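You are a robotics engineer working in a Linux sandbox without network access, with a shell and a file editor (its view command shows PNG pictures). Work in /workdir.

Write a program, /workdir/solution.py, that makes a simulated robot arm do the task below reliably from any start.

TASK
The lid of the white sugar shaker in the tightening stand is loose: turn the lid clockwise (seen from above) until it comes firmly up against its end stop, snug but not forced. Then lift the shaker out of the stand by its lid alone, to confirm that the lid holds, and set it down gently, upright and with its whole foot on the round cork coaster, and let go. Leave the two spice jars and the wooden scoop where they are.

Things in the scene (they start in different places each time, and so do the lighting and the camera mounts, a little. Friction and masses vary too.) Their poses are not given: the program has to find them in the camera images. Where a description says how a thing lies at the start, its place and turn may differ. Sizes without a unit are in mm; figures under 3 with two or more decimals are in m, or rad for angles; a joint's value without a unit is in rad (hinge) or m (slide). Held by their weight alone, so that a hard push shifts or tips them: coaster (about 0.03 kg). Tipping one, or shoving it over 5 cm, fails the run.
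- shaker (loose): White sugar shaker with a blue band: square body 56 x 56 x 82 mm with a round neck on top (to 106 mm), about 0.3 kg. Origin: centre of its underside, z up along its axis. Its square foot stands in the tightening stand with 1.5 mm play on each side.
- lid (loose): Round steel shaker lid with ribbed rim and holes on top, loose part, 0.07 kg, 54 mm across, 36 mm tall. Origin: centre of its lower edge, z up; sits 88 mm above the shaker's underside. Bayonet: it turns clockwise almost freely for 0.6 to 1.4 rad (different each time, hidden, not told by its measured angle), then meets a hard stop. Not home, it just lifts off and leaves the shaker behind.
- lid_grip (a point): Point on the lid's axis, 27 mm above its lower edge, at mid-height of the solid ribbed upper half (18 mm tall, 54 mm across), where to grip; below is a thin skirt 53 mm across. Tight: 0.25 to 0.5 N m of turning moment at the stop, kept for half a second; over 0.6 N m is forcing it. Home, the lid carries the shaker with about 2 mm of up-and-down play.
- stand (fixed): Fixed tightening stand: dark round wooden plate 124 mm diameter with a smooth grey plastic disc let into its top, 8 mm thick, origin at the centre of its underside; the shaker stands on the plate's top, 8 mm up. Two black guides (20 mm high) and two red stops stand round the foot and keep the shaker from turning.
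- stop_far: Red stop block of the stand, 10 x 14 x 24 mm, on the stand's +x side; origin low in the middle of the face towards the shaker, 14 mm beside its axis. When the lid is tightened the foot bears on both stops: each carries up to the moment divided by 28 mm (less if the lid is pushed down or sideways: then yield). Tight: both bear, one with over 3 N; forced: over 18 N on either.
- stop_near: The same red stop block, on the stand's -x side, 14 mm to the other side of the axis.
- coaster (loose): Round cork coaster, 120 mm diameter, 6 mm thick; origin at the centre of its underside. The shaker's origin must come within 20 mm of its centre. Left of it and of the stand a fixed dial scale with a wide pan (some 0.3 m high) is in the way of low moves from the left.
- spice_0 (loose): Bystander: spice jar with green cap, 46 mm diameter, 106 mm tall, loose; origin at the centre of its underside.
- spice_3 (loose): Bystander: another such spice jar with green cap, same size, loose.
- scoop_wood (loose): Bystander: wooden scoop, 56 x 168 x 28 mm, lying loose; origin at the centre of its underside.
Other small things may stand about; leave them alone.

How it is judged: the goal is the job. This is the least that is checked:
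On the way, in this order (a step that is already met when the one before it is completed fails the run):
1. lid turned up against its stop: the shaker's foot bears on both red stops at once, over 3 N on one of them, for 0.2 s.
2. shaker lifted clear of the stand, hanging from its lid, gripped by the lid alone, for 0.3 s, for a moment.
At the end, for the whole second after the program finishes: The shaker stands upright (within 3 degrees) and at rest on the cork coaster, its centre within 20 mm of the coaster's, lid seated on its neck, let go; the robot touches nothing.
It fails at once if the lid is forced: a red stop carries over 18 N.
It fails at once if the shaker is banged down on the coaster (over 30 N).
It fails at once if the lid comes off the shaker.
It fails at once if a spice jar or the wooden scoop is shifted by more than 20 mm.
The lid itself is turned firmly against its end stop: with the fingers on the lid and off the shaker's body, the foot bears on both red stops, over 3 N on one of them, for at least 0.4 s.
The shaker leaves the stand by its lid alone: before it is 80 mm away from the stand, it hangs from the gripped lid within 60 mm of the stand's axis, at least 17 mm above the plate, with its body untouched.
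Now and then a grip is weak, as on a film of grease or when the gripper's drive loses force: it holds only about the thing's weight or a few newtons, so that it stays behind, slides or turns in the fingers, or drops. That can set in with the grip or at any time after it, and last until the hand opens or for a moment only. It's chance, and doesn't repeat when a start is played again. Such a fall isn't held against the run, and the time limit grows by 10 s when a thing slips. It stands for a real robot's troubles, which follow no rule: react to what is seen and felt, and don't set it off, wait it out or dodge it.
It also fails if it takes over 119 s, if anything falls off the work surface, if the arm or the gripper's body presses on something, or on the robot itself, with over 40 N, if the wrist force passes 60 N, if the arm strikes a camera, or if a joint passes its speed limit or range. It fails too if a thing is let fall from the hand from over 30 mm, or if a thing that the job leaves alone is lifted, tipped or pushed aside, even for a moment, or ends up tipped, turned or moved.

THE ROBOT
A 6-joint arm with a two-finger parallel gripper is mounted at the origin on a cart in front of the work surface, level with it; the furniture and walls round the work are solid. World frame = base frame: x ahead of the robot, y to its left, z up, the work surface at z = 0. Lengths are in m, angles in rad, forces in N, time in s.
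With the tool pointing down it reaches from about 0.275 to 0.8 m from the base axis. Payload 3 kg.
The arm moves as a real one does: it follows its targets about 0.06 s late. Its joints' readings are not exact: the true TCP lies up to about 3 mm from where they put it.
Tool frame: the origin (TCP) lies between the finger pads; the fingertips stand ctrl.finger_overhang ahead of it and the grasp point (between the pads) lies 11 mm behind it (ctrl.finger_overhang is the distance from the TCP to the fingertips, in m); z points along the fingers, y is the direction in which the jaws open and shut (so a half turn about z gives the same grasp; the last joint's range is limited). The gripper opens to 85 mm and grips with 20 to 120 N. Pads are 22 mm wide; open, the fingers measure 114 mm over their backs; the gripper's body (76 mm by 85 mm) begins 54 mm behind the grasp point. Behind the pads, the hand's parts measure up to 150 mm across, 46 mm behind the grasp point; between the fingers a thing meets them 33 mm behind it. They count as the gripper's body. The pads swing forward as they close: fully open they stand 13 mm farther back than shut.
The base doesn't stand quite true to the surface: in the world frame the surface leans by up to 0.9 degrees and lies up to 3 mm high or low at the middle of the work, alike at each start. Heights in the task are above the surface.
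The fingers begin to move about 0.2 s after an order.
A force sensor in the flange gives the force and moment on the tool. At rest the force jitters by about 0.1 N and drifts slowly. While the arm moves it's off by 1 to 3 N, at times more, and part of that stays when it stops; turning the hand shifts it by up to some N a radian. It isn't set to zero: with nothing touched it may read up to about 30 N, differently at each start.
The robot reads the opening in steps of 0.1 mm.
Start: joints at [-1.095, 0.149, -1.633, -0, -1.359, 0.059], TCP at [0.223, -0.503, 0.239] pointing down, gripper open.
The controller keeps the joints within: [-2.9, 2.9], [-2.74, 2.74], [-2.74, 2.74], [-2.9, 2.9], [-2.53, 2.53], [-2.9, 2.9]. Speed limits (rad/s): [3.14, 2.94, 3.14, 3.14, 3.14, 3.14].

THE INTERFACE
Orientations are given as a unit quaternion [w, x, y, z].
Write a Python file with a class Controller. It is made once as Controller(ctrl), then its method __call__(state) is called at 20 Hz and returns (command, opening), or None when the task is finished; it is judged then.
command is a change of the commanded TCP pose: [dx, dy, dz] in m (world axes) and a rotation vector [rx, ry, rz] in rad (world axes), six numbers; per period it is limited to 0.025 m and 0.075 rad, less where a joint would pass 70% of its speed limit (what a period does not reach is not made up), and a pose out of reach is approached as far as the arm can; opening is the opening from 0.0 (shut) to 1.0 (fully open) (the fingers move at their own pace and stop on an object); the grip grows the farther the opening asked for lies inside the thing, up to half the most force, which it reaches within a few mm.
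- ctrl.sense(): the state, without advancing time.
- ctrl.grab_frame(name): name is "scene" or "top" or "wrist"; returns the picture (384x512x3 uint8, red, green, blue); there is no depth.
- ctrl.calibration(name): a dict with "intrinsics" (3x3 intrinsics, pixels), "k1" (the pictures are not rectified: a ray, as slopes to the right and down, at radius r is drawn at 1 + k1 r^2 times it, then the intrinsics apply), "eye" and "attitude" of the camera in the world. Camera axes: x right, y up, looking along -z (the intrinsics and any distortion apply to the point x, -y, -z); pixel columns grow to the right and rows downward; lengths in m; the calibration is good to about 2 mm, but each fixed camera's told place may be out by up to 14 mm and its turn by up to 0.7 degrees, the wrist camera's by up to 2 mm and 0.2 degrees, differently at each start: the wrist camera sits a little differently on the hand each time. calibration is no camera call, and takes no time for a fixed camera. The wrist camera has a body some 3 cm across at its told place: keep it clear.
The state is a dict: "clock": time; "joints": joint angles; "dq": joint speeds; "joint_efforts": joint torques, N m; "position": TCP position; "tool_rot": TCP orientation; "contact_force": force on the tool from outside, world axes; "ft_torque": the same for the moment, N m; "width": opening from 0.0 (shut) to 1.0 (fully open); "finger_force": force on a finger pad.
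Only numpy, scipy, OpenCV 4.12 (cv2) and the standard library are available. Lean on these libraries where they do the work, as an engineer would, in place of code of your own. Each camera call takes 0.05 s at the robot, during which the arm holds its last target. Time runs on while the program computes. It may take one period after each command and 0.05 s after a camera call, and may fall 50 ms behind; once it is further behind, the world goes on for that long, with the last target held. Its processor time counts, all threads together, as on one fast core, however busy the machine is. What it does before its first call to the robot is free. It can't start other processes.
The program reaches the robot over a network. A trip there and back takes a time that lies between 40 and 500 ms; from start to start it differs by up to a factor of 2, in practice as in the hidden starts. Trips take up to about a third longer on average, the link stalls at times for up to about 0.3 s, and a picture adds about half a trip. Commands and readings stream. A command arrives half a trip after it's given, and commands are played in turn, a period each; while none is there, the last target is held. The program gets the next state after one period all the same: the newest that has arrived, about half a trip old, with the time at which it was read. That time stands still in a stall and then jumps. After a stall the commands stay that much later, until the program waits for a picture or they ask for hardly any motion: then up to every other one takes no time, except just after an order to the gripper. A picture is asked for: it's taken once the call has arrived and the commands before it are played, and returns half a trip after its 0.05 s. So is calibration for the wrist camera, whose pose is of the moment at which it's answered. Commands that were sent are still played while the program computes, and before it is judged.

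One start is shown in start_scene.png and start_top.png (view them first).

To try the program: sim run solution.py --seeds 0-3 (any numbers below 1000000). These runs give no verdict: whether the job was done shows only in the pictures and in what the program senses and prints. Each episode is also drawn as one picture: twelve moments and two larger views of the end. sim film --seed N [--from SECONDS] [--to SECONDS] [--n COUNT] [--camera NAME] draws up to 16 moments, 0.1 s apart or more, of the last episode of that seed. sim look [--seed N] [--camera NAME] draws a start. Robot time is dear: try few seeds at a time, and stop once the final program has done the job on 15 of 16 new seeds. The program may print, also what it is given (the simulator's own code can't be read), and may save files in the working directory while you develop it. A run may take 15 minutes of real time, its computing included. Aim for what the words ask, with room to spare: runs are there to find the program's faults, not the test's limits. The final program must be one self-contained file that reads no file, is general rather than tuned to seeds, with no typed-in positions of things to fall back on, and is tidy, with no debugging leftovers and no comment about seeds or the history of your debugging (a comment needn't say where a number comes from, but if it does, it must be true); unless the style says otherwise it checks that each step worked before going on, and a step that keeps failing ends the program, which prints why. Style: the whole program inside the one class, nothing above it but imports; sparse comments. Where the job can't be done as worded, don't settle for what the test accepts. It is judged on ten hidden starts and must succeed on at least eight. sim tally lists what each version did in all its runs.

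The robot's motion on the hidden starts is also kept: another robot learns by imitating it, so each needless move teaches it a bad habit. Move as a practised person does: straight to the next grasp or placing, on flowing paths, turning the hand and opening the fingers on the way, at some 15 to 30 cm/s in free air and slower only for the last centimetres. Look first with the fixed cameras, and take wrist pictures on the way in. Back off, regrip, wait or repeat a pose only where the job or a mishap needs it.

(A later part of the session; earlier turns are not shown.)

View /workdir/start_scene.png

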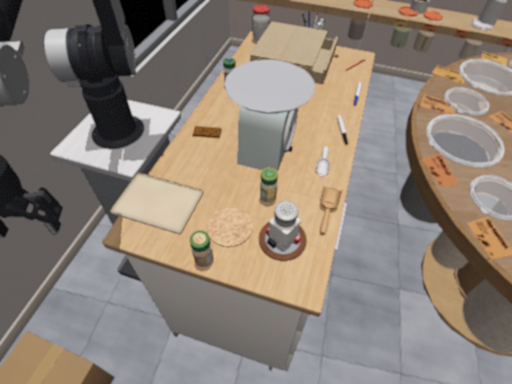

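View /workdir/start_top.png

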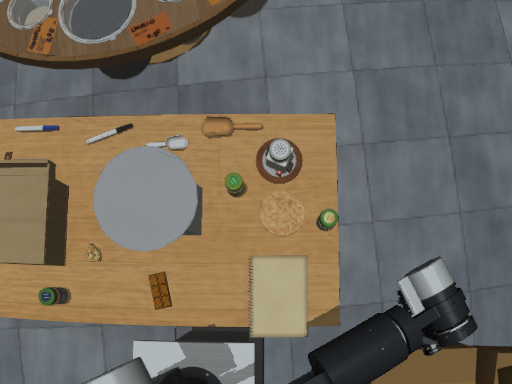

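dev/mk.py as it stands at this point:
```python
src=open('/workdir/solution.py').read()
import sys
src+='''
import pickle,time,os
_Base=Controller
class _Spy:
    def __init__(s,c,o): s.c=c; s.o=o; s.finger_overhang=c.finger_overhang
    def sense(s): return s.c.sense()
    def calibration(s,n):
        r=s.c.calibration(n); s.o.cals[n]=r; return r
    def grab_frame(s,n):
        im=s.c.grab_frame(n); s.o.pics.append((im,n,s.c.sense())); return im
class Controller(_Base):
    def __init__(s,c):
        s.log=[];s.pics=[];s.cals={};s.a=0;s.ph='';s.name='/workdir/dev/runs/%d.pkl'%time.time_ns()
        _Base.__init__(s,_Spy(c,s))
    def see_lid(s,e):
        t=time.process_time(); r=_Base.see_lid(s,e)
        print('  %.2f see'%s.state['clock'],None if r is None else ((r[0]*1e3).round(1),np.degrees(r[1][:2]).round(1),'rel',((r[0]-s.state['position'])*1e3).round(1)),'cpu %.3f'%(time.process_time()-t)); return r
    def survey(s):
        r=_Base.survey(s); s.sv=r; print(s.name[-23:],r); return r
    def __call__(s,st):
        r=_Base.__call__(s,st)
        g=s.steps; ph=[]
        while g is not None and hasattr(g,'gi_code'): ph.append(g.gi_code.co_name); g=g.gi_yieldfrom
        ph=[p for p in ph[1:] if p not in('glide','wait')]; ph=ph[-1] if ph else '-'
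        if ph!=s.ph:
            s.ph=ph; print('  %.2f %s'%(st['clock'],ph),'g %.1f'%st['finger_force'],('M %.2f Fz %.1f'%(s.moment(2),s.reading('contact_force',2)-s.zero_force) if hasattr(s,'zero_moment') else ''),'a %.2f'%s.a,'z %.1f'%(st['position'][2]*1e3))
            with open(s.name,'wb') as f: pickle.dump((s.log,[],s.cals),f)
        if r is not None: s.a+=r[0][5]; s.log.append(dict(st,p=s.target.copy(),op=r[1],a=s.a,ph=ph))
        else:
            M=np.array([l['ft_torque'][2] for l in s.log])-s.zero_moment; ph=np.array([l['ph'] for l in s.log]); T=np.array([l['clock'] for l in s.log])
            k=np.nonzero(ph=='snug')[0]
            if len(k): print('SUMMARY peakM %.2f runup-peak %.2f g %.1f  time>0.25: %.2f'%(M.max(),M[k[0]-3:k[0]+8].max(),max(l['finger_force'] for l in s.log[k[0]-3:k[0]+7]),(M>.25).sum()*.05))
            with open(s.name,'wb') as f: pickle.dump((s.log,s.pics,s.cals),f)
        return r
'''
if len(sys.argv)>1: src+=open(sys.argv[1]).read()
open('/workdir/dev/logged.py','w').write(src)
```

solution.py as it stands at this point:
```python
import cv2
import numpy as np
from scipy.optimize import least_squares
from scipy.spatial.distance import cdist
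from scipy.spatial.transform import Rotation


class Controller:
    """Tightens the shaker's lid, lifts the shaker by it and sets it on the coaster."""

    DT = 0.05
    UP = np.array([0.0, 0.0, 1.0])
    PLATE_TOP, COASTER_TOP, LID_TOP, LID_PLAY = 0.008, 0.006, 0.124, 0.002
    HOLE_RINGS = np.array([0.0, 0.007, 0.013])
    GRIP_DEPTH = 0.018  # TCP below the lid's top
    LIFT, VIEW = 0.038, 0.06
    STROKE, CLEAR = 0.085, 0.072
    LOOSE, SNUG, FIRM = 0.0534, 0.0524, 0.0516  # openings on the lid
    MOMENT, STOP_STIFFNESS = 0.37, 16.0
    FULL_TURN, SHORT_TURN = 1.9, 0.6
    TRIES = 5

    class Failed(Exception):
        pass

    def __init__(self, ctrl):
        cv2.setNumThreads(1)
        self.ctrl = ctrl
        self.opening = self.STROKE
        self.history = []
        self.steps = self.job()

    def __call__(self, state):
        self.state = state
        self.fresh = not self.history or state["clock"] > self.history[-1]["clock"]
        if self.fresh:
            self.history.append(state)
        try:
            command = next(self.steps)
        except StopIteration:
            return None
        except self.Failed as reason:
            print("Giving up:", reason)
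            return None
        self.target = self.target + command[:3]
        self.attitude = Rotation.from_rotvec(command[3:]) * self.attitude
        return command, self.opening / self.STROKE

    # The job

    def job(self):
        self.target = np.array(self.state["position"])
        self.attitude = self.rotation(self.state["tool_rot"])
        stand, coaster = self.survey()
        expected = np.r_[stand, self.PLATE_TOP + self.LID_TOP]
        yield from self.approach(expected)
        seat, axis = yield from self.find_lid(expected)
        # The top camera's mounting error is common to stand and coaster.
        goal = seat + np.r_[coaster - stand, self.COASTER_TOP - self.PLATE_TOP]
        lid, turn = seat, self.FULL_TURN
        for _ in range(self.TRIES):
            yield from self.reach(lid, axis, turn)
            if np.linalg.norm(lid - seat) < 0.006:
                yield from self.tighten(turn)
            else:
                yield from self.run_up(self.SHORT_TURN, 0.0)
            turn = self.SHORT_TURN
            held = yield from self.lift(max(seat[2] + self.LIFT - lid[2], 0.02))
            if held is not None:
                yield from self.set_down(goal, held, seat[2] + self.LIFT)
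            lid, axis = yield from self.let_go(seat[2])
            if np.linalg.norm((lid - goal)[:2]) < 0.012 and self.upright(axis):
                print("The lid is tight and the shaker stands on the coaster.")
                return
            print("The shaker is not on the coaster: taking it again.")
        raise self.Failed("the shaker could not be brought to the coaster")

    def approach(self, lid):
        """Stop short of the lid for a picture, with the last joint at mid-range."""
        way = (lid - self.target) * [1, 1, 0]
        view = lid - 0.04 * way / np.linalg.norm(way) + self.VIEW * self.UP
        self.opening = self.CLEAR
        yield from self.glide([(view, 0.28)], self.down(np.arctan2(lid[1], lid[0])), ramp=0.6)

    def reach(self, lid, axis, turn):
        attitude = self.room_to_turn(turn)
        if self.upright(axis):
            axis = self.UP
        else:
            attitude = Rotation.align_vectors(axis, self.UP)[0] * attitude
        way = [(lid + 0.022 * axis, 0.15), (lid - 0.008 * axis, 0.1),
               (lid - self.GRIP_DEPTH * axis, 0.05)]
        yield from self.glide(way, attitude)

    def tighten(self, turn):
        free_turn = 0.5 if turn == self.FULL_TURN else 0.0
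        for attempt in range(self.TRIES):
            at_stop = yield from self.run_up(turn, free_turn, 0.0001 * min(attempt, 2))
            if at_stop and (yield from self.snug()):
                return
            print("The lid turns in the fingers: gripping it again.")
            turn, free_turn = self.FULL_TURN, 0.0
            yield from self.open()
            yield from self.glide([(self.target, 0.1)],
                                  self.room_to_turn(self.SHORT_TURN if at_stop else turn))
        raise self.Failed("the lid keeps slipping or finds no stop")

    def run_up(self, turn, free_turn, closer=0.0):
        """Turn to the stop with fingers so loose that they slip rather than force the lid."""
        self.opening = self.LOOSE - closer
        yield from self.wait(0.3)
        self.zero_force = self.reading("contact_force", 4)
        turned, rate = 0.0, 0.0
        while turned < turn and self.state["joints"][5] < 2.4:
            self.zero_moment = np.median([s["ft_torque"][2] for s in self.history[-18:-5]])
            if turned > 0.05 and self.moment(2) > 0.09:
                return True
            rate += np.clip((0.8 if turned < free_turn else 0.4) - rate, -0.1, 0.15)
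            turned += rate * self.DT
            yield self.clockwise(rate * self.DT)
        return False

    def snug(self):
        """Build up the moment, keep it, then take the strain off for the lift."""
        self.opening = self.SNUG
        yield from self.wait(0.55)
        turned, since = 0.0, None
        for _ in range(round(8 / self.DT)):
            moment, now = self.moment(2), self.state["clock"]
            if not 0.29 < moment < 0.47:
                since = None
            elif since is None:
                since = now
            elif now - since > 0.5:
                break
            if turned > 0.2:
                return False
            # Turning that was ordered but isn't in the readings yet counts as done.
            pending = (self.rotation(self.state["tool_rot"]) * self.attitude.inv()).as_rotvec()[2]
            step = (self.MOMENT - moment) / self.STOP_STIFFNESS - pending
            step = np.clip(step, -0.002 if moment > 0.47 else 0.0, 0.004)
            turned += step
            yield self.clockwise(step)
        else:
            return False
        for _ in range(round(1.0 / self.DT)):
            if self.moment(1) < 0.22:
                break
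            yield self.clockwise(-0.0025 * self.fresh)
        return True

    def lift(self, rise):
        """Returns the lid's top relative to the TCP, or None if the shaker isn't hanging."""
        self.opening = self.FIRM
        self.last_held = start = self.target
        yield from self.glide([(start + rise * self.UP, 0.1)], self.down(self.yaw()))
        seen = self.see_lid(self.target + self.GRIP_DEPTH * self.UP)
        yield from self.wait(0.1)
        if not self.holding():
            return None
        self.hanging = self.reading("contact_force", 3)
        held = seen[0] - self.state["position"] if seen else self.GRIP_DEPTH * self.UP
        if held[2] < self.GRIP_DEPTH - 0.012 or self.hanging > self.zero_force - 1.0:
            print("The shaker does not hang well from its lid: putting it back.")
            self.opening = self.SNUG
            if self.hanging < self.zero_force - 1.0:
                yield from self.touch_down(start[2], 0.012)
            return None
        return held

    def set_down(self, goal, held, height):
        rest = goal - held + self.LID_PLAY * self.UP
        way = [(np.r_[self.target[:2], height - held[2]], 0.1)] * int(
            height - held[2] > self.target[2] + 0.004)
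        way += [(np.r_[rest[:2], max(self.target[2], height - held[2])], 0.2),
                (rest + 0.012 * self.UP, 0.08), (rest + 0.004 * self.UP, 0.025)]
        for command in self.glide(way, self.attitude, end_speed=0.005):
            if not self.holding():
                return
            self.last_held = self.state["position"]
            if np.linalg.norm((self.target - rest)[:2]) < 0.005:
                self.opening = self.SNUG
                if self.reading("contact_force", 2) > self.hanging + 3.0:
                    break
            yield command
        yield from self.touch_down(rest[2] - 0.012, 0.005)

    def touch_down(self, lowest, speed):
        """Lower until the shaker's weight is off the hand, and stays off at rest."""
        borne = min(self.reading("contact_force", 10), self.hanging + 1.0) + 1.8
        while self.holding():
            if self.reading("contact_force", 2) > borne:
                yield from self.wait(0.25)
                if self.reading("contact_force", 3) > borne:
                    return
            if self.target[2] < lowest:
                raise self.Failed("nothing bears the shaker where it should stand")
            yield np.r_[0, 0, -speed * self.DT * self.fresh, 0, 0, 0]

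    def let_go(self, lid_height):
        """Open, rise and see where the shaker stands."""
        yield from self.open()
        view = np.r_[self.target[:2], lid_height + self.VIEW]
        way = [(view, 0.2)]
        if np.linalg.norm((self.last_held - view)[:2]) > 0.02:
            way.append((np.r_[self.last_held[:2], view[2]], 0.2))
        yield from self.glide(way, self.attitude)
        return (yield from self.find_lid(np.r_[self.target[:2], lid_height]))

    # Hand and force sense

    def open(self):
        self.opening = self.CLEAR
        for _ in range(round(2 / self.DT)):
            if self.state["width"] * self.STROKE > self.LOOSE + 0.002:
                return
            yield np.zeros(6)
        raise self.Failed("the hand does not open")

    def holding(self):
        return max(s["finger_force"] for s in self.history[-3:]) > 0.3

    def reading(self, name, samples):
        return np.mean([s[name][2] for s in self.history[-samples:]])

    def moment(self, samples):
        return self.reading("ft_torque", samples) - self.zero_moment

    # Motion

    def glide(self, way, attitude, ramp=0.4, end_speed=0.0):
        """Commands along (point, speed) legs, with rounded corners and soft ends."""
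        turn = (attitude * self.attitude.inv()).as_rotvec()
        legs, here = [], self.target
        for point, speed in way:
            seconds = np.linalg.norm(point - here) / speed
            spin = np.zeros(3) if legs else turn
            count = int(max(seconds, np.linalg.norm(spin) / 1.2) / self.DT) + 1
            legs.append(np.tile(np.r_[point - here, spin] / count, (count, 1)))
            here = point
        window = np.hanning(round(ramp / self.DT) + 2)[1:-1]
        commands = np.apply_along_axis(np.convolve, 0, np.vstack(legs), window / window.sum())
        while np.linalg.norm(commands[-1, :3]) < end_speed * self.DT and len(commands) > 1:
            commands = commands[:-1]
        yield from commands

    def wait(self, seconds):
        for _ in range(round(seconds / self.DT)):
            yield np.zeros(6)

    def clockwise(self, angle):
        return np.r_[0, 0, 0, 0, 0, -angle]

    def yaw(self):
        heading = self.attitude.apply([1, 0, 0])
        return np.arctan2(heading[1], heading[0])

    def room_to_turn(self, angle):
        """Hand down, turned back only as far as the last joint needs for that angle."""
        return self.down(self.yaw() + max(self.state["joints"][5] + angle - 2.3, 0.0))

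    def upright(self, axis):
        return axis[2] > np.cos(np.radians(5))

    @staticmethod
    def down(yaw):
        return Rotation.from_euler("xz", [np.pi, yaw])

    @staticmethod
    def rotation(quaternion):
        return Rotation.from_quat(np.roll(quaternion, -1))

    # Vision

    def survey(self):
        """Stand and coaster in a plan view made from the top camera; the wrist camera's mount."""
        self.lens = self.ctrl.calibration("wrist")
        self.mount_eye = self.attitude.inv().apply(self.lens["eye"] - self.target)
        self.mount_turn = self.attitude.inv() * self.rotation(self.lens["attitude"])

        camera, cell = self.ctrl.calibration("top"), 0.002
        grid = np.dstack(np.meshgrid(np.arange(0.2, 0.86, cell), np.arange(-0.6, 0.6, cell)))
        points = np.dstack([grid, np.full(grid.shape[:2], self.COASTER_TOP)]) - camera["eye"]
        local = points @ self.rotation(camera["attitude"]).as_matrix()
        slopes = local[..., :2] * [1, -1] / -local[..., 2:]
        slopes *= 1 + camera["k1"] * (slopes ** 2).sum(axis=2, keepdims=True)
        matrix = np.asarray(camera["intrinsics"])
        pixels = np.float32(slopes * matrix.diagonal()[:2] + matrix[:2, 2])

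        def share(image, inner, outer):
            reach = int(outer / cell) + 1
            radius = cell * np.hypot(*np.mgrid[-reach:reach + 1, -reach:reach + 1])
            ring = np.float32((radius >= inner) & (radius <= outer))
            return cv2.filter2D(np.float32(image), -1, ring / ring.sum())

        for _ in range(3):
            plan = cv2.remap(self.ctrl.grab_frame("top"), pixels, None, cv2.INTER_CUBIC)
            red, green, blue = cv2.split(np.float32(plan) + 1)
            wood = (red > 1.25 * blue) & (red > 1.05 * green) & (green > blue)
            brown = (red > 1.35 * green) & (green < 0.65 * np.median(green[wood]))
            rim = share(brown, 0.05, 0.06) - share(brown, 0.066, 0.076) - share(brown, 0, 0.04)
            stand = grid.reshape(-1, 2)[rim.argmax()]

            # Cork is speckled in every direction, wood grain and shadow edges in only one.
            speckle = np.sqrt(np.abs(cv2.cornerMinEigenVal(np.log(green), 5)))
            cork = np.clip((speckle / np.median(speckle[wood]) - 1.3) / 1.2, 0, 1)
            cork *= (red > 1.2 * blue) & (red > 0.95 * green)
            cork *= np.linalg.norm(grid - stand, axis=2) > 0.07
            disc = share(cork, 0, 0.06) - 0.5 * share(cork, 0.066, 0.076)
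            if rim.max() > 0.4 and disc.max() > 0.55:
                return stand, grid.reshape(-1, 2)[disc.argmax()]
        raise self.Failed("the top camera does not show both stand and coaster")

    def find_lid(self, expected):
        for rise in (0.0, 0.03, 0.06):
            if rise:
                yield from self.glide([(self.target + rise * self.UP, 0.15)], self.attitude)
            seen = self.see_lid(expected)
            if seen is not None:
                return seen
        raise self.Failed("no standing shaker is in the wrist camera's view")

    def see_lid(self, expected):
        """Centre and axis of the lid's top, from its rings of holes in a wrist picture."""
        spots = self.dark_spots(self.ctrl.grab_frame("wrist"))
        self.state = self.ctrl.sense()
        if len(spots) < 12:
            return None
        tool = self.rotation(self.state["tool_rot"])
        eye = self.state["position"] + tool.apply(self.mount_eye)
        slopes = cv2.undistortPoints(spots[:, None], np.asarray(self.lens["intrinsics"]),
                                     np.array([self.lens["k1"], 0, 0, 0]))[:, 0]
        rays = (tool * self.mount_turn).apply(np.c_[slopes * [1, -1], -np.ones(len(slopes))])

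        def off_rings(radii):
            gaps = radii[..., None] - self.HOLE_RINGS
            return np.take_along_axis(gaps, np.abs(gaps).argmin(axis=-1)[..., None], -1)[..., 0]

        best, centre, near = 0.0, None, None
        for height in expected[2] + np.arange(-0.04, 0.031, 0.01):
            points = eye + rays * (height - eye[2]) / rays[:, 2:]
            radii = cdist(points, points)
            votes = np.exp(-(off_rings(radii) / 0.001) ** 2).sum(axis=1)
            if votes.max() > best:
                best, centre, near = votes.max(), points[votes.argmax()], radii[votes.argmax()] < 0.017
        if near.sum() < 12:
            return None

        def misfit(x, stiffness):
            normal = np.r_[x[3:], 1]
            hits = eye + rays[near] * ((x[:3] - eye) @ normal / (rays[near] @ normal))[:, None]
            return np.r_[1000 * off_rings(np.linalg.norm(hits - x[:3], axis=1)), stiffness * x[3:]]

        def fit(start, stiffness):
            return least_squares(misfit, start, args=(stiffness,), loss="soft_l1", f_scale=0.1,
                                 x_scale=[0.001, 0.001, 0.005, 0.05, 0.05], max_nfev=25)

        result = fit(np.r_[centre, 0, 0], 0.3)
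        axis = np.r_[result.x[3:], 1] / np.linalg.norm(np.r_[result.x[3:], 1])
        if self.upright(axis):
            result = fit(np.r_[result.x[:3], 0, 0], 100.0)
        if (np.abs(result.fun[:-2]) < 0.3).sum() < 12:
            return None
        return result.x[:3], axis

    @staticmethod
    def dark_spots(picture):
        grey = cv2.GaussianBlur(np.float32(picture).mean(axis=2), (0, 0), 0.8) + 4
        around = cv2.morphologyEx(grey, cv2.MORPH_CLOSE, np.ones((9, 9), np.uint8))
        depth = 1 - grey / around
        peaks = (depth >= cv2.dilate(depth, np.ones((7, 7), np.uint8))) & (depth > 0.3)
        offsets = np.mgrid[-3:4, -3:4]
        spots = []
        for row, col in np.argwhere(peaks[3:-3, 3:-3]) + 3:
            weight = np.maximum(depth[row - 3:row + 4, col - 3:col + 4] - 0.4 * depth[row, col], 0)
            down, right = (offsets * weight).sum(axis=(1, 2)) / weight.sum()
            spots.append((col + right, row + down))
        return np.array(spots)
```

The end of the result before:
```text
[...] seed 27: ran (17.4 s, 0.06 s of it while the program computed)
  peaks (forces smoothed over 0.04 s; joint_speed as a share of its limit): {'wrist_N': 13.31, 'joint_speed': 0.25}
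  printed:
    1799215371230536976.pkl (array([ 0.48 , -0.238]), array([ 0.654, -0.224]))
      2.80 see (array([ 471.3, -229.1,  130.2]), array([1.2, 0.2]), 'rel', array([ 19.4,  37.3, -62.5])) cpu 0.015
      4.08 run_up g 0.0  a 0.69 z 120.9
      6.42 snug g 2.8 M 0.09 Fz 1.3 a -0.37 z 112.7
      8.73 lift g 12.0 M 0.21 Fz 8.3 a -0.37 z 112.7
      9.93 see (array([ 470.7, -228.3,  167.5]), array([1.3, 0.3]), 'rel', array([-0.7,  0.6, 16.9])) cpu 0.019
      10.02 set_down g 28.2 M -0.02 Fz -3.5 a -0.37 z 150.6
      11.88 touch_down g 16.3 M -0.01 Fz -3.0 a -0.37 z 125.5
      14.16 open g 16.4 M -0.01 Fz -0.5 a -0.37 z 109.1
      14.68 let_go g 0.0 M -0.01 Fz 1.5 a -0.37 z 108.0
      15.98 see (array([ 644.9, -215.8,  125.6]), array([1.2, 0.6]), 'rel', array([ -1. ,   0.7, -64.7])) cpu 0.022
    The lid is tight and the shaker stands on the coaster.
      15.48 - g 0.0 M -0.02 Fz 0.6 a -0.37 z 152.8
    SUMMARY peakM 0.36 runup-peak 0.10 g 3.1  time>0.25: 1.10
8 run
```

```bash
cd /workdir; python3 dev/plot.py dev/runs/1799215342007764294.pkl; mv dev/plot.png dev/a.png; python3 dev/plot.py dev/runs/1799215341908469473.pkl; mv dev/plot.png dev/b.png; python3 dev/plot.py dev/runs/1799215341669289662.pkl; mv dev/plot.png dev/c.png
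```

View /workdir/dev/a.png

View /workdir/dev/b.png

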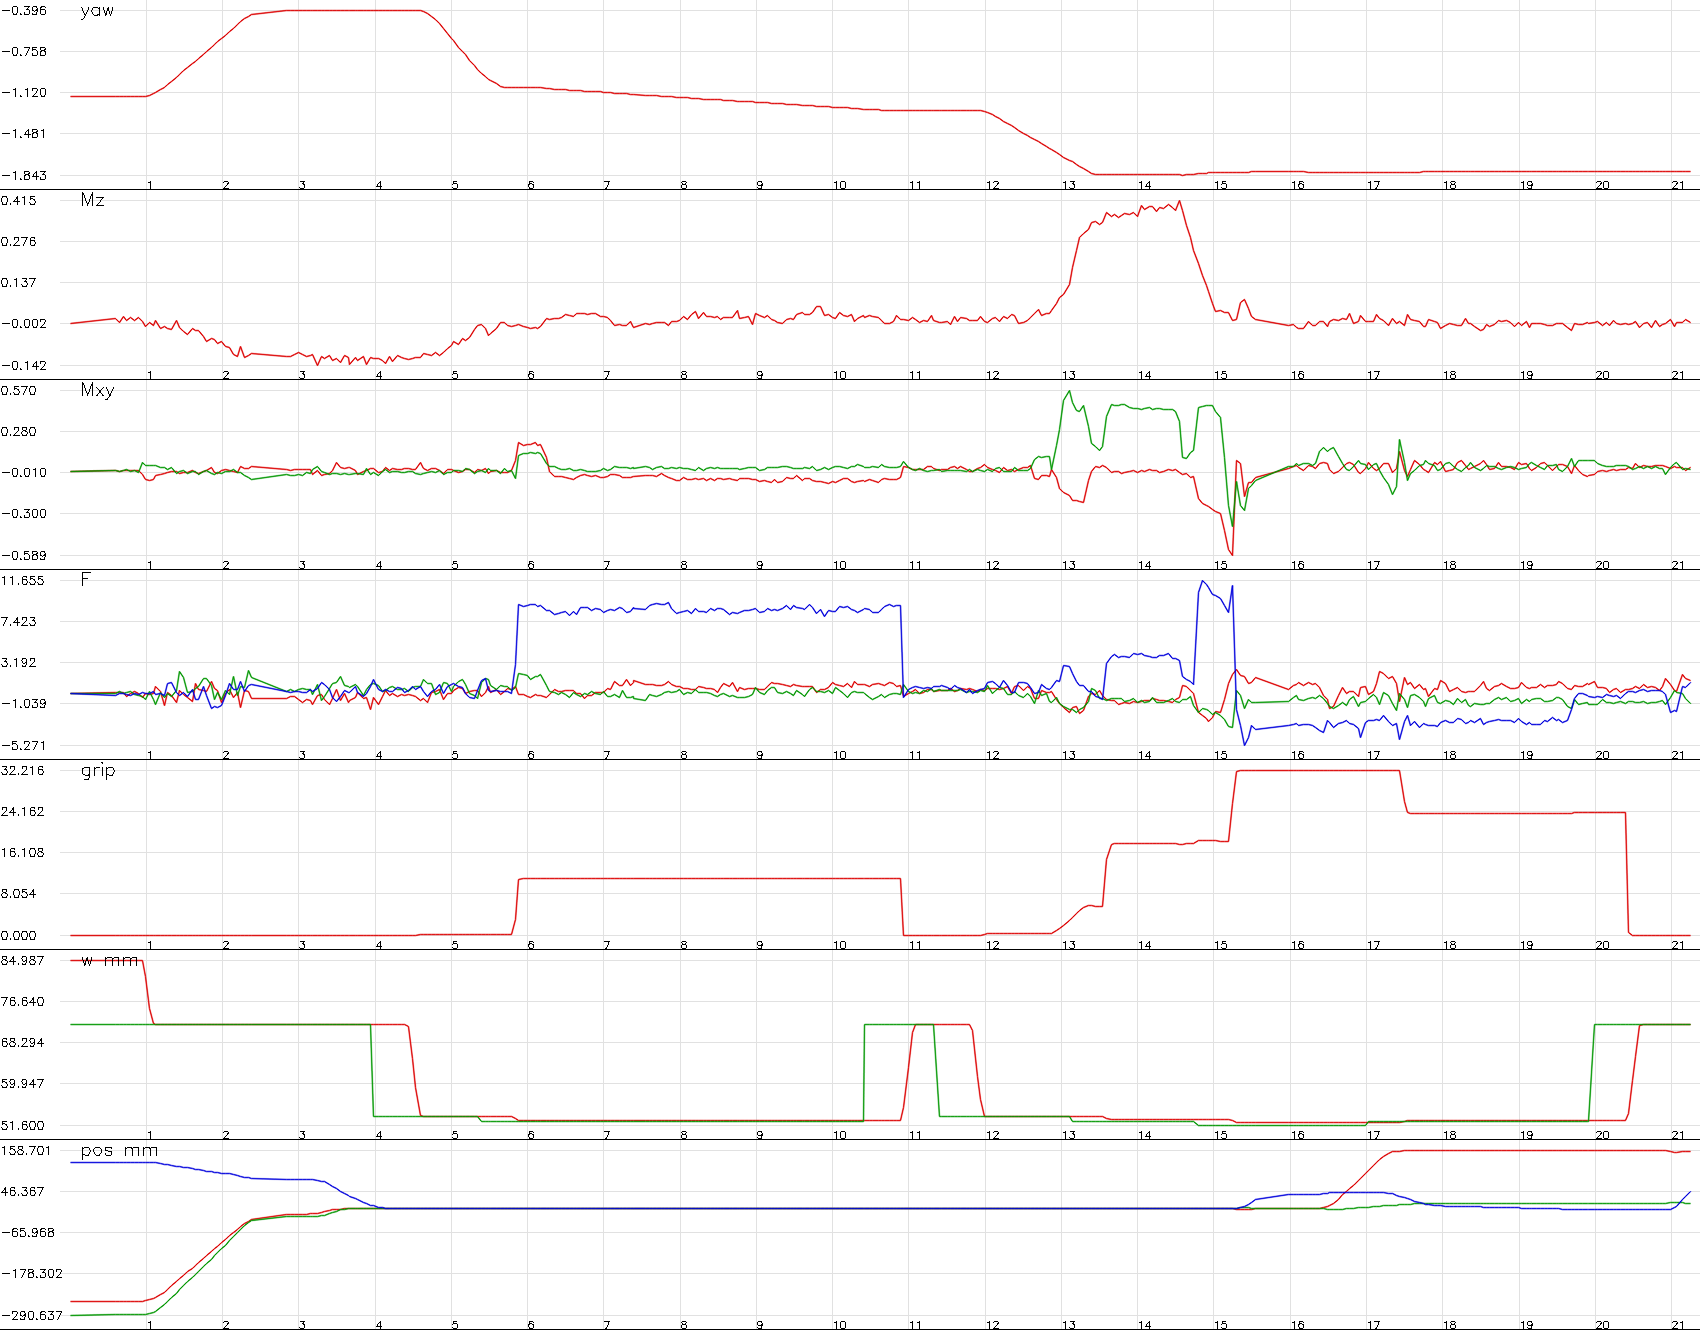

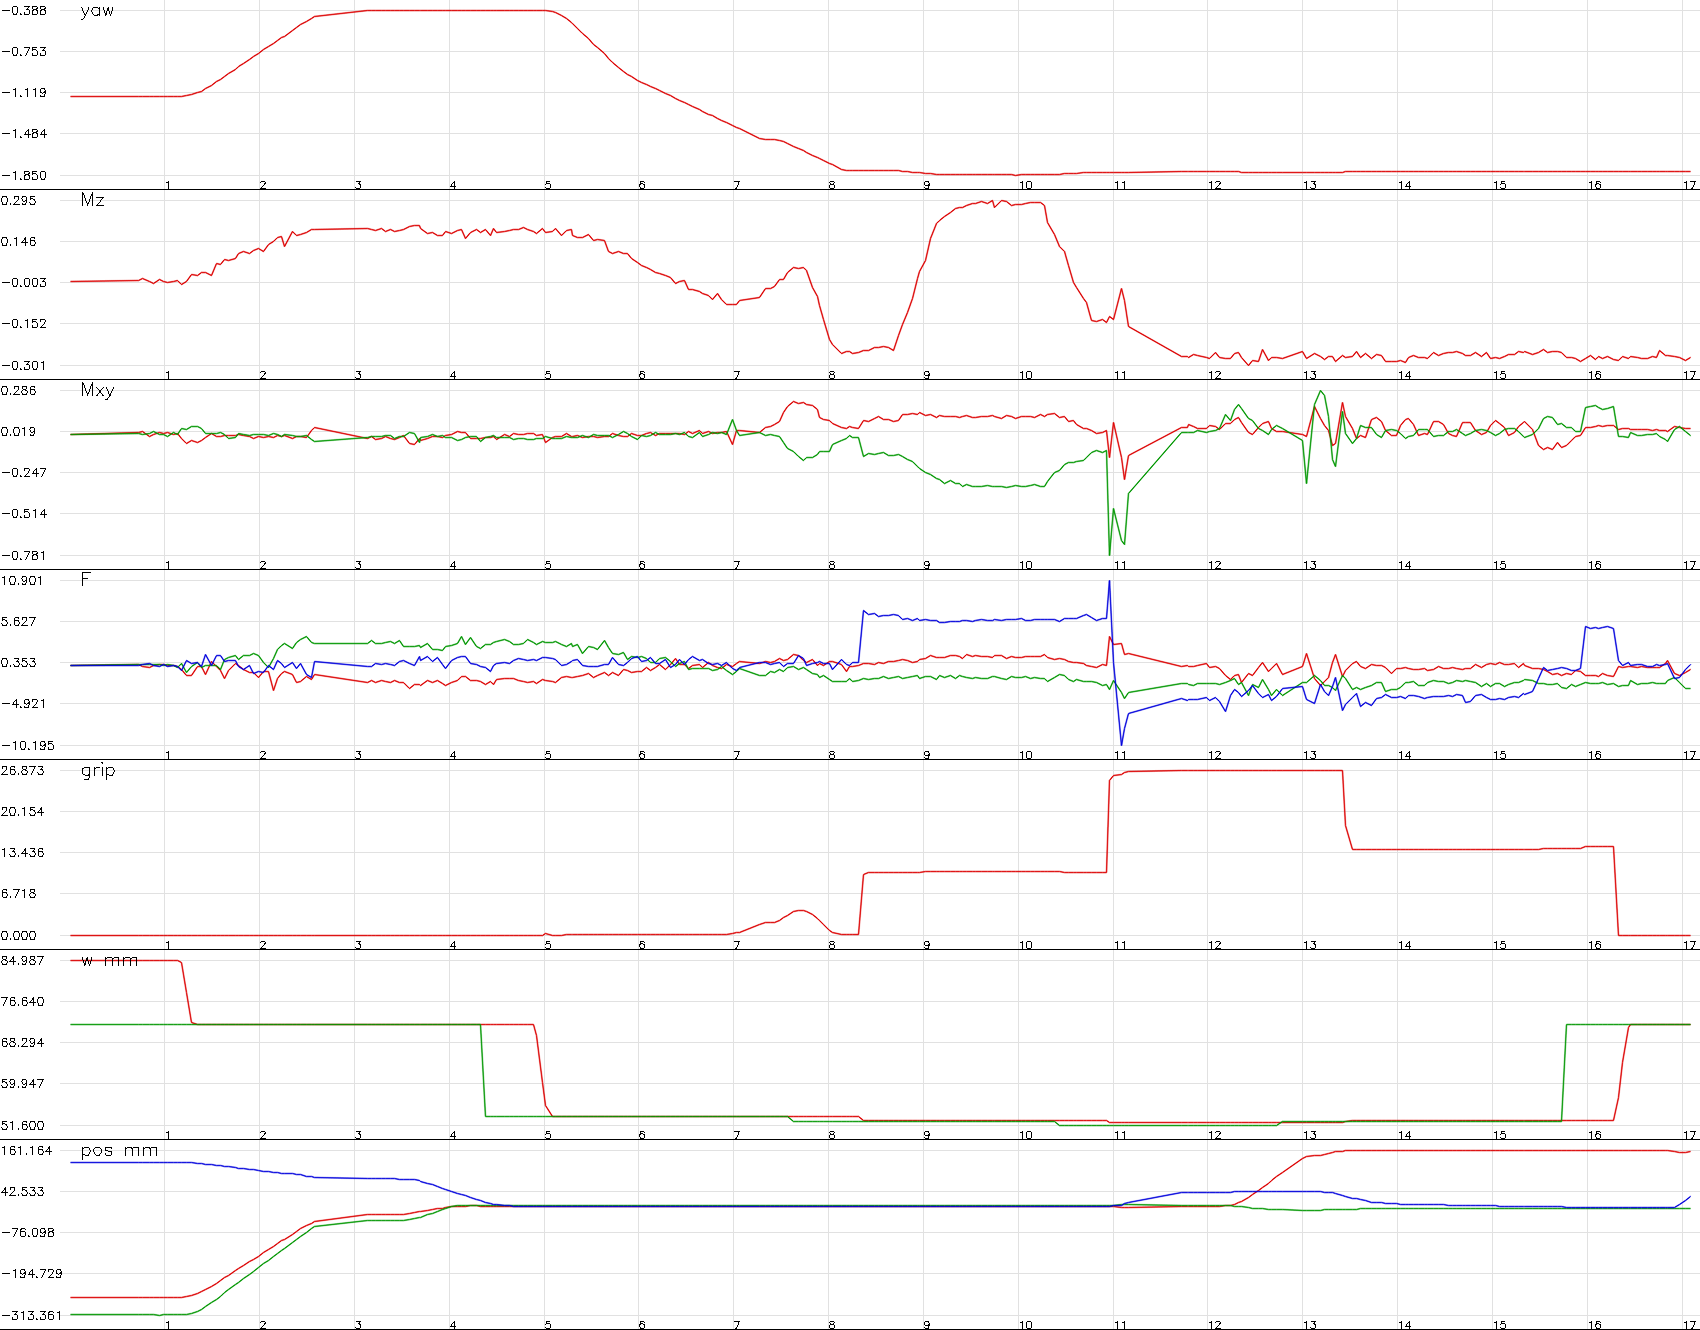

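```bash
cd /workdir; cat > dev/drift.py <<'E'
import pickle,glob,numpy as np,cv2
from scipy.spatial.transform import Rotation as Rot
ims=[]
for f in sorted(glob.glob('dev/runs/*.pkl'))[3:15]:
    log=pickle.load(open(f,'rb'))[0]; g=lambda k:np.array([l[k] for l in log])
    R=Rot.from_quat(g('tool_rot'),scalar_first=True).as_matrix(); yaw=np.arctan2(R[:,1,0],R[:,0,0]); M=g('ft_torque')[:,2]; M=M-M[0]; ph=g('ph'); E=g('joint_efforts')[:,5]; G=g('finger_force'); dq=g('dq')[:,5]
    im=np.full((400,470,3),255,np.uint8); X=(-yaw-.2)*260; Y=lambda m:220-m*450
    for v in np.arange(-.3,.5,.1): cv2.line(im,(0,int(Y(v))),(470,int(Y(v))),(225,)*3)
    k=np.nonzero(ph=='run_up')[0]
    for i in range(len(log)):
        c={'approach':(200,0,0),'reach':(200,0,0),'run_up':(0,0,220),'snug':(0,150,255),'set_down':(0,160,0),'touch_down':(0,160,0)}.get(ph[i])
        if c: cv2.circle(im,(int(X[i]),int(Y(M[i]))),1,c,-1)
        if k[0]<i<k[-1]+8 and dq[i]>.2:
            cv2.circle(im,(int(X[i]),int(Y(E[i]-.3*dq[i]-.6))),1,(0,0,0),-1); cv2.circle(im,(int(X[i]),int(Y(G[i]*.05-.35))),1,(200,0,200),-1)
    im[-1]=0; im[:,-1]=0; ims.append(im)
cv2.imwrite('dev/a.png',np.vstack([np.hstack(ims[i:i+4]) for i in (0,4,8)]))
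E
python3 dev/drift.py
```

View /workdir/dev/a.png

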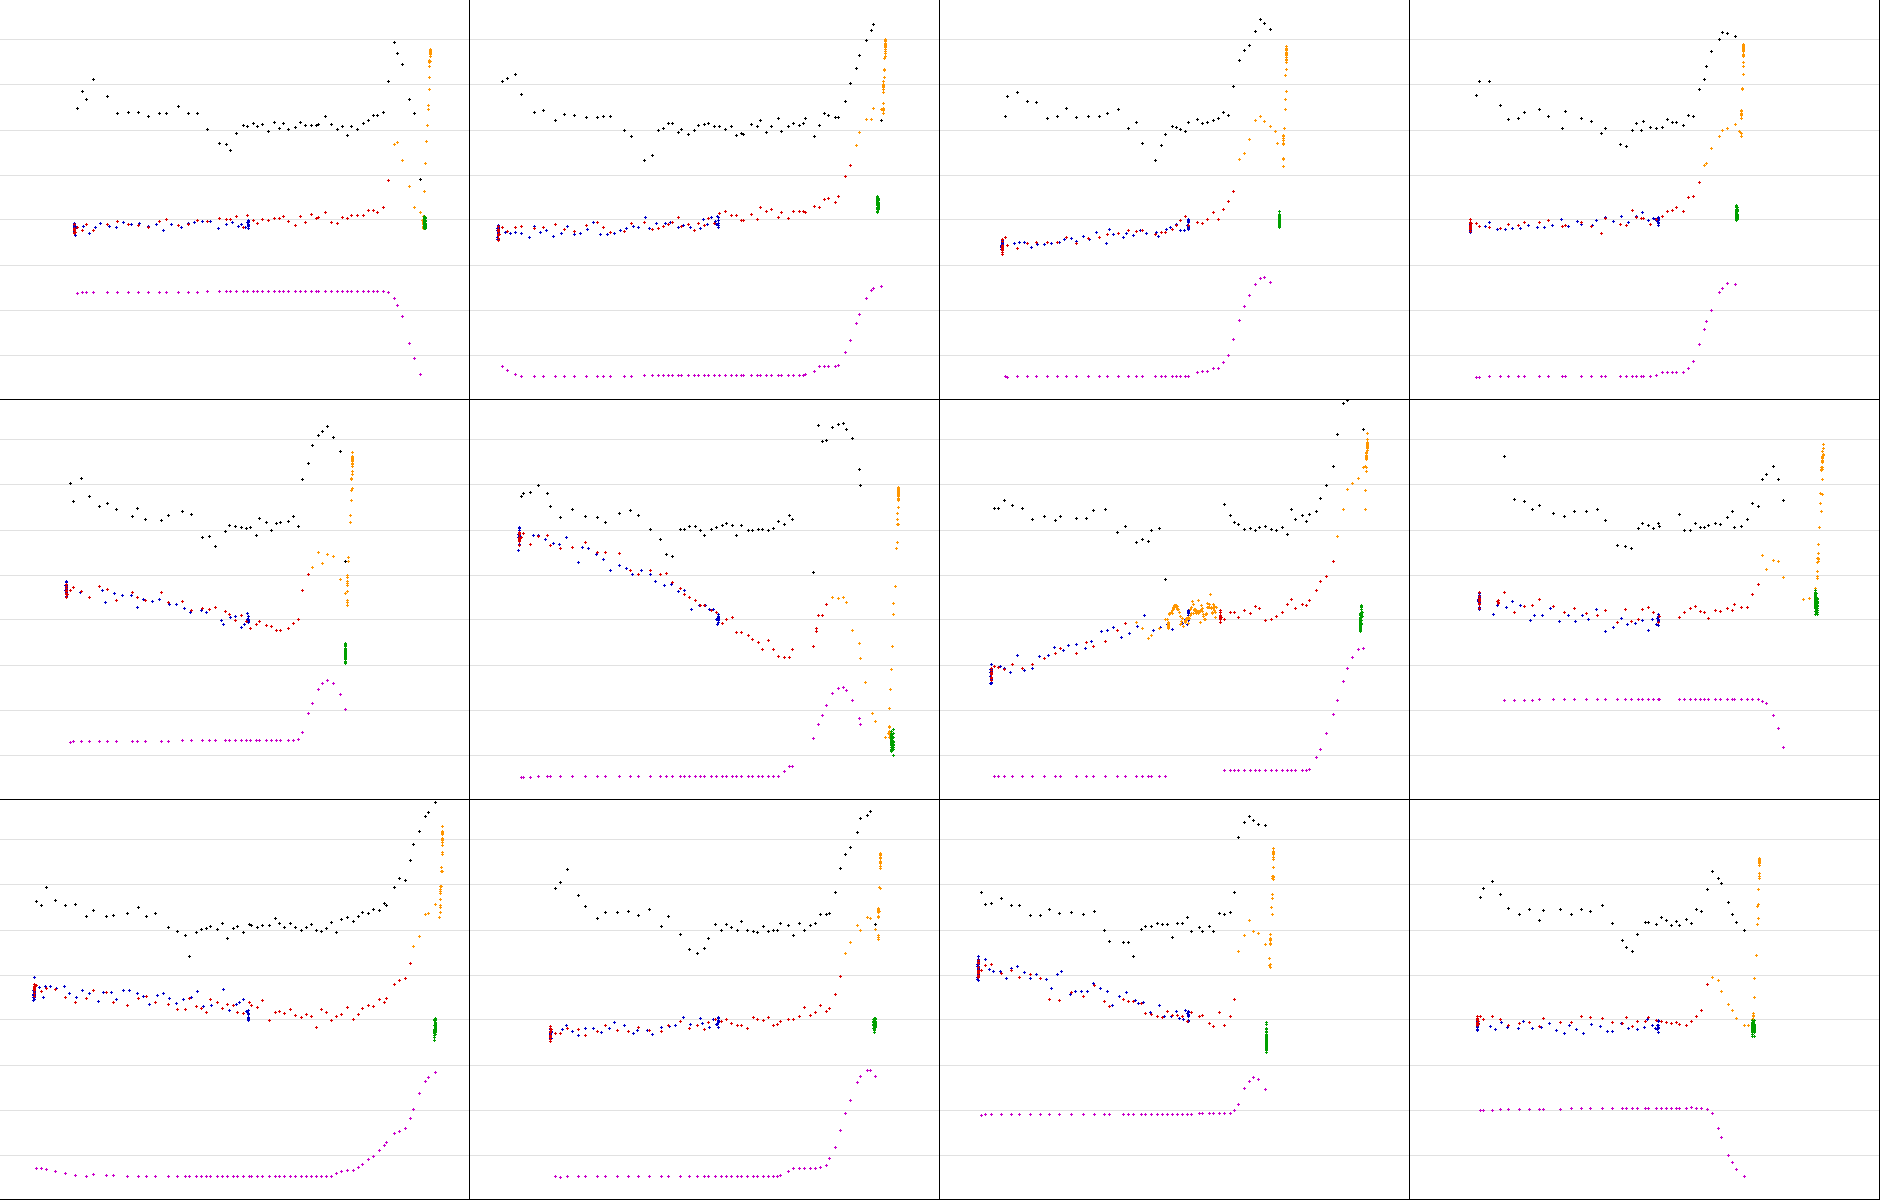

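```bash
cd /workdir; python3 - <<'E'
s=open('solution.py').read()
a=s.index("    STROKE, CLEAR"); b=s.index("    class Failed")
s=s[:a]+'''    STROKE, CLEAR, FREE = 0.085, 0.072, 0.055  # openings off the lid
    LOOSE, SNUG, FIRM = 0.0534, 0.0524, 0.0516  # openings on the lid
    MOMENT, STOP_STIFFNESS = 0.37, 21.0
    FULL_TURN, SHORT_TURN = 1.9, 0.6
    MAX_LEAN = np.radians(0.9)
    TRIES = 5

'''+s[b:]
a=s.index("        # The top camera's mounting"); b=s.index("    def approach")
s=s[:a]+'''        # The top camera's mounting error is common to stand and coaster.
        shift = coaster - stand
        fall = np.clip(axis[:2], -self.MAX_LEAN, self.MAX_LEAN) @ shift
        goal = seat + np.r_[shift, self.COASTER_TOP - self.PLATE_TOP - fall]
        lid, axis, turn = seat, self.UP, self.FULL_TURN
        for _ in range(self.TRIES):
            yield from self.reach(lid, axis, turn)
            if np.linalg.norm(lid - seat) < 0.006:
                yield from self.tighten(turn)
            else:
                # A fall may have loosened the lid.
                yield from self.run_up(self.SHORT_TURN, 0.0, self.LOOSE)
                yield from self.take_hold()
            turn = self.SHORT_TURN
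            height = max(seat[2] + self.LIFT, lid[2] + 0.02)
            held = yield from self.lift(height - lid[2])
            if held is not None:
                yield from self.set_down(goal, held, height)
            lid, axis = yield from self.let_go(seat[2])
            miss = lid - goal
            if np.linalg.norm(miss[:2]) < 0.012 and abs(miss[2]) < 0.008:
                print(f"The shaker stands {1000 * np.linalg.norm(miss[:2]):.0f} mm from where "
                      "the coaster's centre was seen.")
                return
            print("The shaker is not on the coaster: taking it again.")
        raise self.Failed("the shaker could not be brought to the coaster")

'''+s[b:]
a=s.index("    def tighten"); b=s.index("    def touch_down")
s=s[:a]+'''    def tighten(self, turn):
        free_turn = 0.5 if turn == self.FULL_TURN else 0.0
        for attempt in range(self.TRIES):
            opening = self.LOOSE - 0.0001 * min(attempt, 2)
            at_stop = yield from self.run_up(turn, free_turn, opening)
            if at_stop and (yield from self.snug()):
                return
            print("The lid did not come tight: gripping it again.")
            turn, free_turn = self.FULL_TURN, 0.0
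            yield from self.open(self.CLEAR)
            yield from self.glide([(self.target, 0.1)],
                                  self.room_to_turn(self.SHORT_TURN if at_stop else turn))
        raise self.Failed("the lid keeps slipping or finds no stop")

    def run_up(self, turn, free_turn, opening):
        """Spin the lid with fingers so loose that its ribs ride past the pads at the stop."""
        self.opening = opening
        start = self.yaw()
        yield from self.wait(0.3)
        rate, pad_forces = 0.0, []
        while start - self.yaw() < turn and self.state["joints"][5] < 2.4:
            turned = start - self.yaw()
            if turned - self.turn_pending() > 0.03 and self.fresh:
                pad_forces.append(self.state["finger_force"])
                if abs(pad_forces[-1] - np.median(pad_forces)) > 1.4:
                    return True
            rate += np.clip((0.8 if turned < free_turn else 0.4) - rate, -0.1, 0.15)
            yield self.clockwise(rate * self.DT)
        return False

    def snug(self):
        """Build up the moment, keep it, then take the strain off for the lift."""
        yield from self.take_hold()
        start, slack, since = self.yaw(), self.turn_pending(), None
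        for _ in range(round(8 / self.DT)):
            moment, now = self.moment(2), self.state["clock"]
            if not 0.29 < moment < 0.47:
                since = None
            elif since is None:
                since = now
            elif now - since > 0.6:
                break
            if start - self.yaw() > 0.15:
                return False
            step = (self.MOMENT - moment) / self.STOP_STIFFNESS - (self.turn_pending() - slack)
            yield self.clockwise(np.clip(step, -0.002 if moment > 0.47 else 0.0, 0.004))
        else:
            return False
        print(f"The lid is tight: {self.moment(5):.2f} N m at the stop.")
        for _ in range(round(1.0 / self.DT)):
            if self.moment(1) < 0.22:
                break
            yield self.clockwise(-0.0025 * self.fresh)
        return True

    def lift(self, rise):
        """Returns the lid's top relative to the TCP, or None if the shaker isn't hanging."""
        self.opening = self.FIRM
        self.last_held = start = self.target
        yield from self.glide([(start + rise * self.UP, 0.1)], self.down(self.yaw()))
        seen = self.see_lid(self.target + self.GRIP_DEPTH * self.UP)
        yield from self.wait(0.1)
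        if not self.holding():
            print("The lid slipped out of the fingers.")
            return None
        self.hanging = self.reading("contact_force", 2)
        weight = self.zero_force - self.hanging
        held = seen[0] - self.state["position"] if seen else self.GRIP_DEPTH * self.UP
        if held[2] < self.GRIP_DEPTH - 0.012 or weight < 1.0:
            print("The shaker does not hang well from its lid: putting it back.")
            self.opening = self.SNUG
            yield from self.touch_down(start[2] - 0.008, 0.008)
            return None
        print(f"The lid holds: {weight:.1f} N hang from the hand.")
        return held

    def set_down(self, goal, held, height):
        rest = goal - held + self.LID_PLAY * self.UP
        level = height - held[2]
        way = [(np.r_[rest[:2], level], 0.2), (rest + 0.012 * self.UP, 0.08),
               (rest + 0.003 * self.UP, 0.025)]
        if level > self.target[2] + 0.004:
            way.insert(0, (np.r_[self.target[:2], level], 0.05))
        for command in self.glide(way, self.attitude, end_speed=0.005):
            if not self.holding():
                print("The shaker slipped out of the fingers.")
                return
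            self.last_held = self.state["position"]
            if np.linalg.norm((self.target - rest)[:2]) < 0.005:
                self.opening = self.SNUG
                if self.reading("contact_force", 2) > self.hanging + 3.0:
                    break
            yield command
        yield from self.touch_down(rest[2] - 0.012, 0.005)

'''+s[b:]
s=s.replace("        yield from self.open()\n        view","        yield from self.open(self.CLEAR)\n        view")
a=s.index("    def open("); b=s.index("    def holding")
s=s[:a]+'''    def open(self, opening):
        self.opening = opening
        for _ in range(round(2 / self.DT)):
            if self.hand_free(self.state):
                return
            yield np.zeros(6)
        raise self.Failed("the hand does not open")

    def take_hold(self):
        """Ease off before squeezing, to zero the force sense: it shifts as the hand turns."""
        yield from self.open(self.FREE)
        first = len(self.history) - 1
        self.opening = self.SNUG
        yield from self.wait(0.3)
        free = self.history[first:]
        self.zero_force = np.median([s["contact_force"][2] for s in free])
        self.zero_moment = np.median([s["ft_torque"][2] for s in free])

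    def hand_free(self, state):
        return state["width"] * self.STROKE > self.FREE - 0.0004

'''.replace('''    def hand_free(self, state):
        return state["width"] * self.STROKE > self.FREE - 0.0004

''','').replace("self.hand_free(self.state)",'self.state["width"] * self.STROKE > self.FREE - 0.0004')+s[b:]
s=s.replace('''    def room_to_turn''','''    def turn_pending(self):
        """Clockwise turn that has been ordered but isn't in the readings yet."""
        return (self.rotation(self.state["tool_rot"]) * self.attitude.inv()).as_rotvec()[2]

    def room_to_turn''')
s=s.replace('''        heading = self.attitude.apply([1, 0, 0])
        return np.arctan2(heading[1], heading[0])''','''        """The hand's heading, in the range that clockwise turns from straight ahead pass."""
        heading = self.attitude.apply([1, 0, 0])
        return np.arctan2(heading[0], -heading[1]) - np.pi / 2''')
open('solution.py','w').write(s)
s=open('dev/mk.py').read()
s=s.replace("k=np.nonzero(ph=='snug')[0]","k=np.nonzero(ph=='take_hold')[0]")
open('dev/mk.py','w').write(s)
E
python3 dev/mk.py; for s in 21 23 24; do sim run dev/logged.py --seeds $s | grep -v -E "approach|reach|drawn"; done
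```

```text
seed 21: ran (24.78 s, 0.06 s of it while the program computed)
  peaks (forces smoothed over 0.04 s; joint_speed as a share of its limit): {'wrist_N': 14.38, 'joint_speed': 0.25}
  printed:
    1799215559223087568.pkl (array([ 0.486, -0.204]), array([ 0.644, -0.188]))
      2.78 see (array([ 475.1, -212.3,  131.7]), array([1.3, 0.3]), 'rel', array([ 15.9,  21.5, -61. ])) cpu 0.019
      3.97 run_up g 0.0  a 0.76 z 121.0
      7.24 open g 1.9  a -0.67 z 114.1
      7.74 take_hold g 0.0  a -0.67 z 114.1
      8.03 snug g 0.0 M 0.00 Fz -0.0 a -0.67 z 114.1
    The lid did not come tight: gripping it again.
      11.74 open g 11.3 M 0.15 Fz 13.1 a -0.82 z 114.0
      12.23 tighten g 0.0 M 0.08 Fz 7.1 a -0.82 z 113.7
      12.64 run_up g 0.0 M -0.01 Fz -0.4 a -0.82 z 113.3
      13.59 open g 2.8 M 0.09 Fz -0.2 a -1.06 z 113.4
      14.08 take_hold g 0.0 M -0.04 Fz -0.7 a -1.06 z 113.3
      14.39 snug g 0.0 M 0.00 Fz 0.0 a -1.06 z 113.3
    The lid is tight: 0.37 N m at the stop.
      16.99 lift g 16.9 M 0.24 Fz -3.4 a -1.10 z 114.5
      18.14 see (array([ 476.1, -212.4,  169.6]), array([0.7, 0.6]), 'rel', array([ 0.9,  0.6, 16.7])) cpu 0.013
    The lid holds: 3.9 N hang from the hand.
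      18.24 set_down g 31.1 M -0.01 Fz -3.9 a -1.10 z 152.9
      20.09 touch_down g 22.3 M -0.01 Fz -3.5 a -1.10 z 121.1
      21.68 open g 22.5 M 0.02 Fz -0.5 a -1.10 z 109.7
      22.18 let_go g 0.0 M 0.02 Fz 0.1 a -1.10 z 109.3
      23.38 see (array([ 633.4, -195.8,  126.1]), array([-0.9,  0.5]), 'rel', array([  1. ,   0.7, -65.4])) cpu 0.016
    The shaker stands 1 mm from where the coaster's centre was seen.
      22.98 - g 0.0 M 0.01 Fz -0.2 a -1.10 z 166.4
    SUMMARY peakM 0.39 runup-peak 0.30 g 4.4  time>0.25: 1.70
1 run
seed 23: ran (19.51 s, 0.06 s of it while the program computed)
  peaks (forces smoothed over 0.04 s; joint_speed as a share of its limit): {'wrist_N': 13.74, 'joint_speed': 0.25}
  printed:
    1799215585962241364.pkl (array([ 0.486, -0.2  ]), array([ 0.646, -0.208]))
      3.04 see (array([ 484.4, -187.8,  132.3]), array([1. , 0.1]), 'rel', array([ 25. ,  42.2, -60.4])) cpu 0.012
      4.36 run_up g 0.0  a 0.76 z 125.4
      7.32 open g 2.5  a -0.54 z 114.7
      8.00 take_hold g 0.0  a -0.54 z 114.7
      8.31 snug g 0.0 M 0.01 Fz 0.1 a -0.54 z 114.7
    The lid is tight: 0.31 N m at the stop.
      11.31 lift g 14.5 M 0.26 Fz 11.8 a -0.55 z 114.9
      12.55 see (array([ 484.7, -186.9,  169.4]), array([ 0.9, -0.1]), 'rel', array([ 0.5,  1.4, 16.7])) cpu 0.013
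    The lid holds: 5.3 N hang from the hand.
      12.65 set_down g 29.1 M 0.02 Fz -5.3 a -0.55 z 152.7
      14.51 touch_down g 19.4 M 0.00 Fz -4.4 a -0.55 z 133.5
      16.13 open g 19.6 M -0.01 Fz -1.0 a -0.55 z 112.0
      16.74 let_go g 0.0 M -0.00 Fz -0.2 a -0.55 z 110.3
      18.05 see (array([ 644.6, -195.6,  127.8]), array([ 1.2, -0.3]), 'rel', array([  0.6,   1.9, -64.4])) cpu 0.016
    The shaker stands 0 mm from where the coaster's centre was seen.
      17.56 - g 0.0 M -0.01 Fz -0.3 a -0.55 z 151.0
    SUMMARY peakM 0.42 runup-peak 0.15 g 2.8  time>0.25: 5.65
1 run
seed 24: ran (20.11 s, 0.06 s of it while the program computed)
  peaks (forces smoothed over 0.04 s; joint_speed as a share of its limit): {'wrist_N': 11.63, 'joint_speed': 0.25}
  printed:
    1799215611989624290.pkl (array([ 0.604, -0.208]), array([ 0.424, -0.184]))
      2.98 see (array([ 617.7, -220.6,  128.1]), array([1. , 0.1]), 'rel', array([ 44.9,  11.9, -64.5])) cpu 0.023
      4.28 run_up g 0.0  a 0.82 z 114.7
      7.61 open g 1.6  a -0.64 z 110.8
      8.07 take_hold g 0.0  a -0.64 z 110.7
      8.38 snug g 0.0 M 0.01 Fz -0.0 a -0.64 z 110.1
    The lid is tight: 0.33 N m at the stop.
      12.62 lift g 17.3 M 0.23 Fz 9.1 a -0.76 z 110.0
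      13.70 see (array([ 618.7, -223.5,  165.6]), array([1. , 0.3]), 'rel', array([ 1. , -3. , 17.2])) cpu 0.015
    The lid holds: 4.5 N hang from the hand.
      13.78 set_down g 32.1 M 0.01 Fz -4.5 a -0.76 z 148.5
      15.69 touch_down g 23.3 M -0.00 Fz -3.8 a -0.76 z 121.8
      17.20 open g 23.5 M 0.00 Fz -0.6 a -0.76 z 111.4
      17.64 let_go g 0.0 M 0.01 Fz -0.7 a -0.76 z 111.1
      18.73 see (array([ 438.1, -196.4,  129.1]), array([ 3.4, -0.4]), 'rel', array([  2.1,  -2.9, -57.6])) cpu 0.026
    The shaker stands 1 mm from where the coaster's centre was seen.
      18.40 - g 0.0 M 0.00 Fz -0.4 a -0.76 z 168.9
    SUMMARY peakM 0.35 runup-peak 0.19 g 3.1  time>0.25: 1.25
1 run
```

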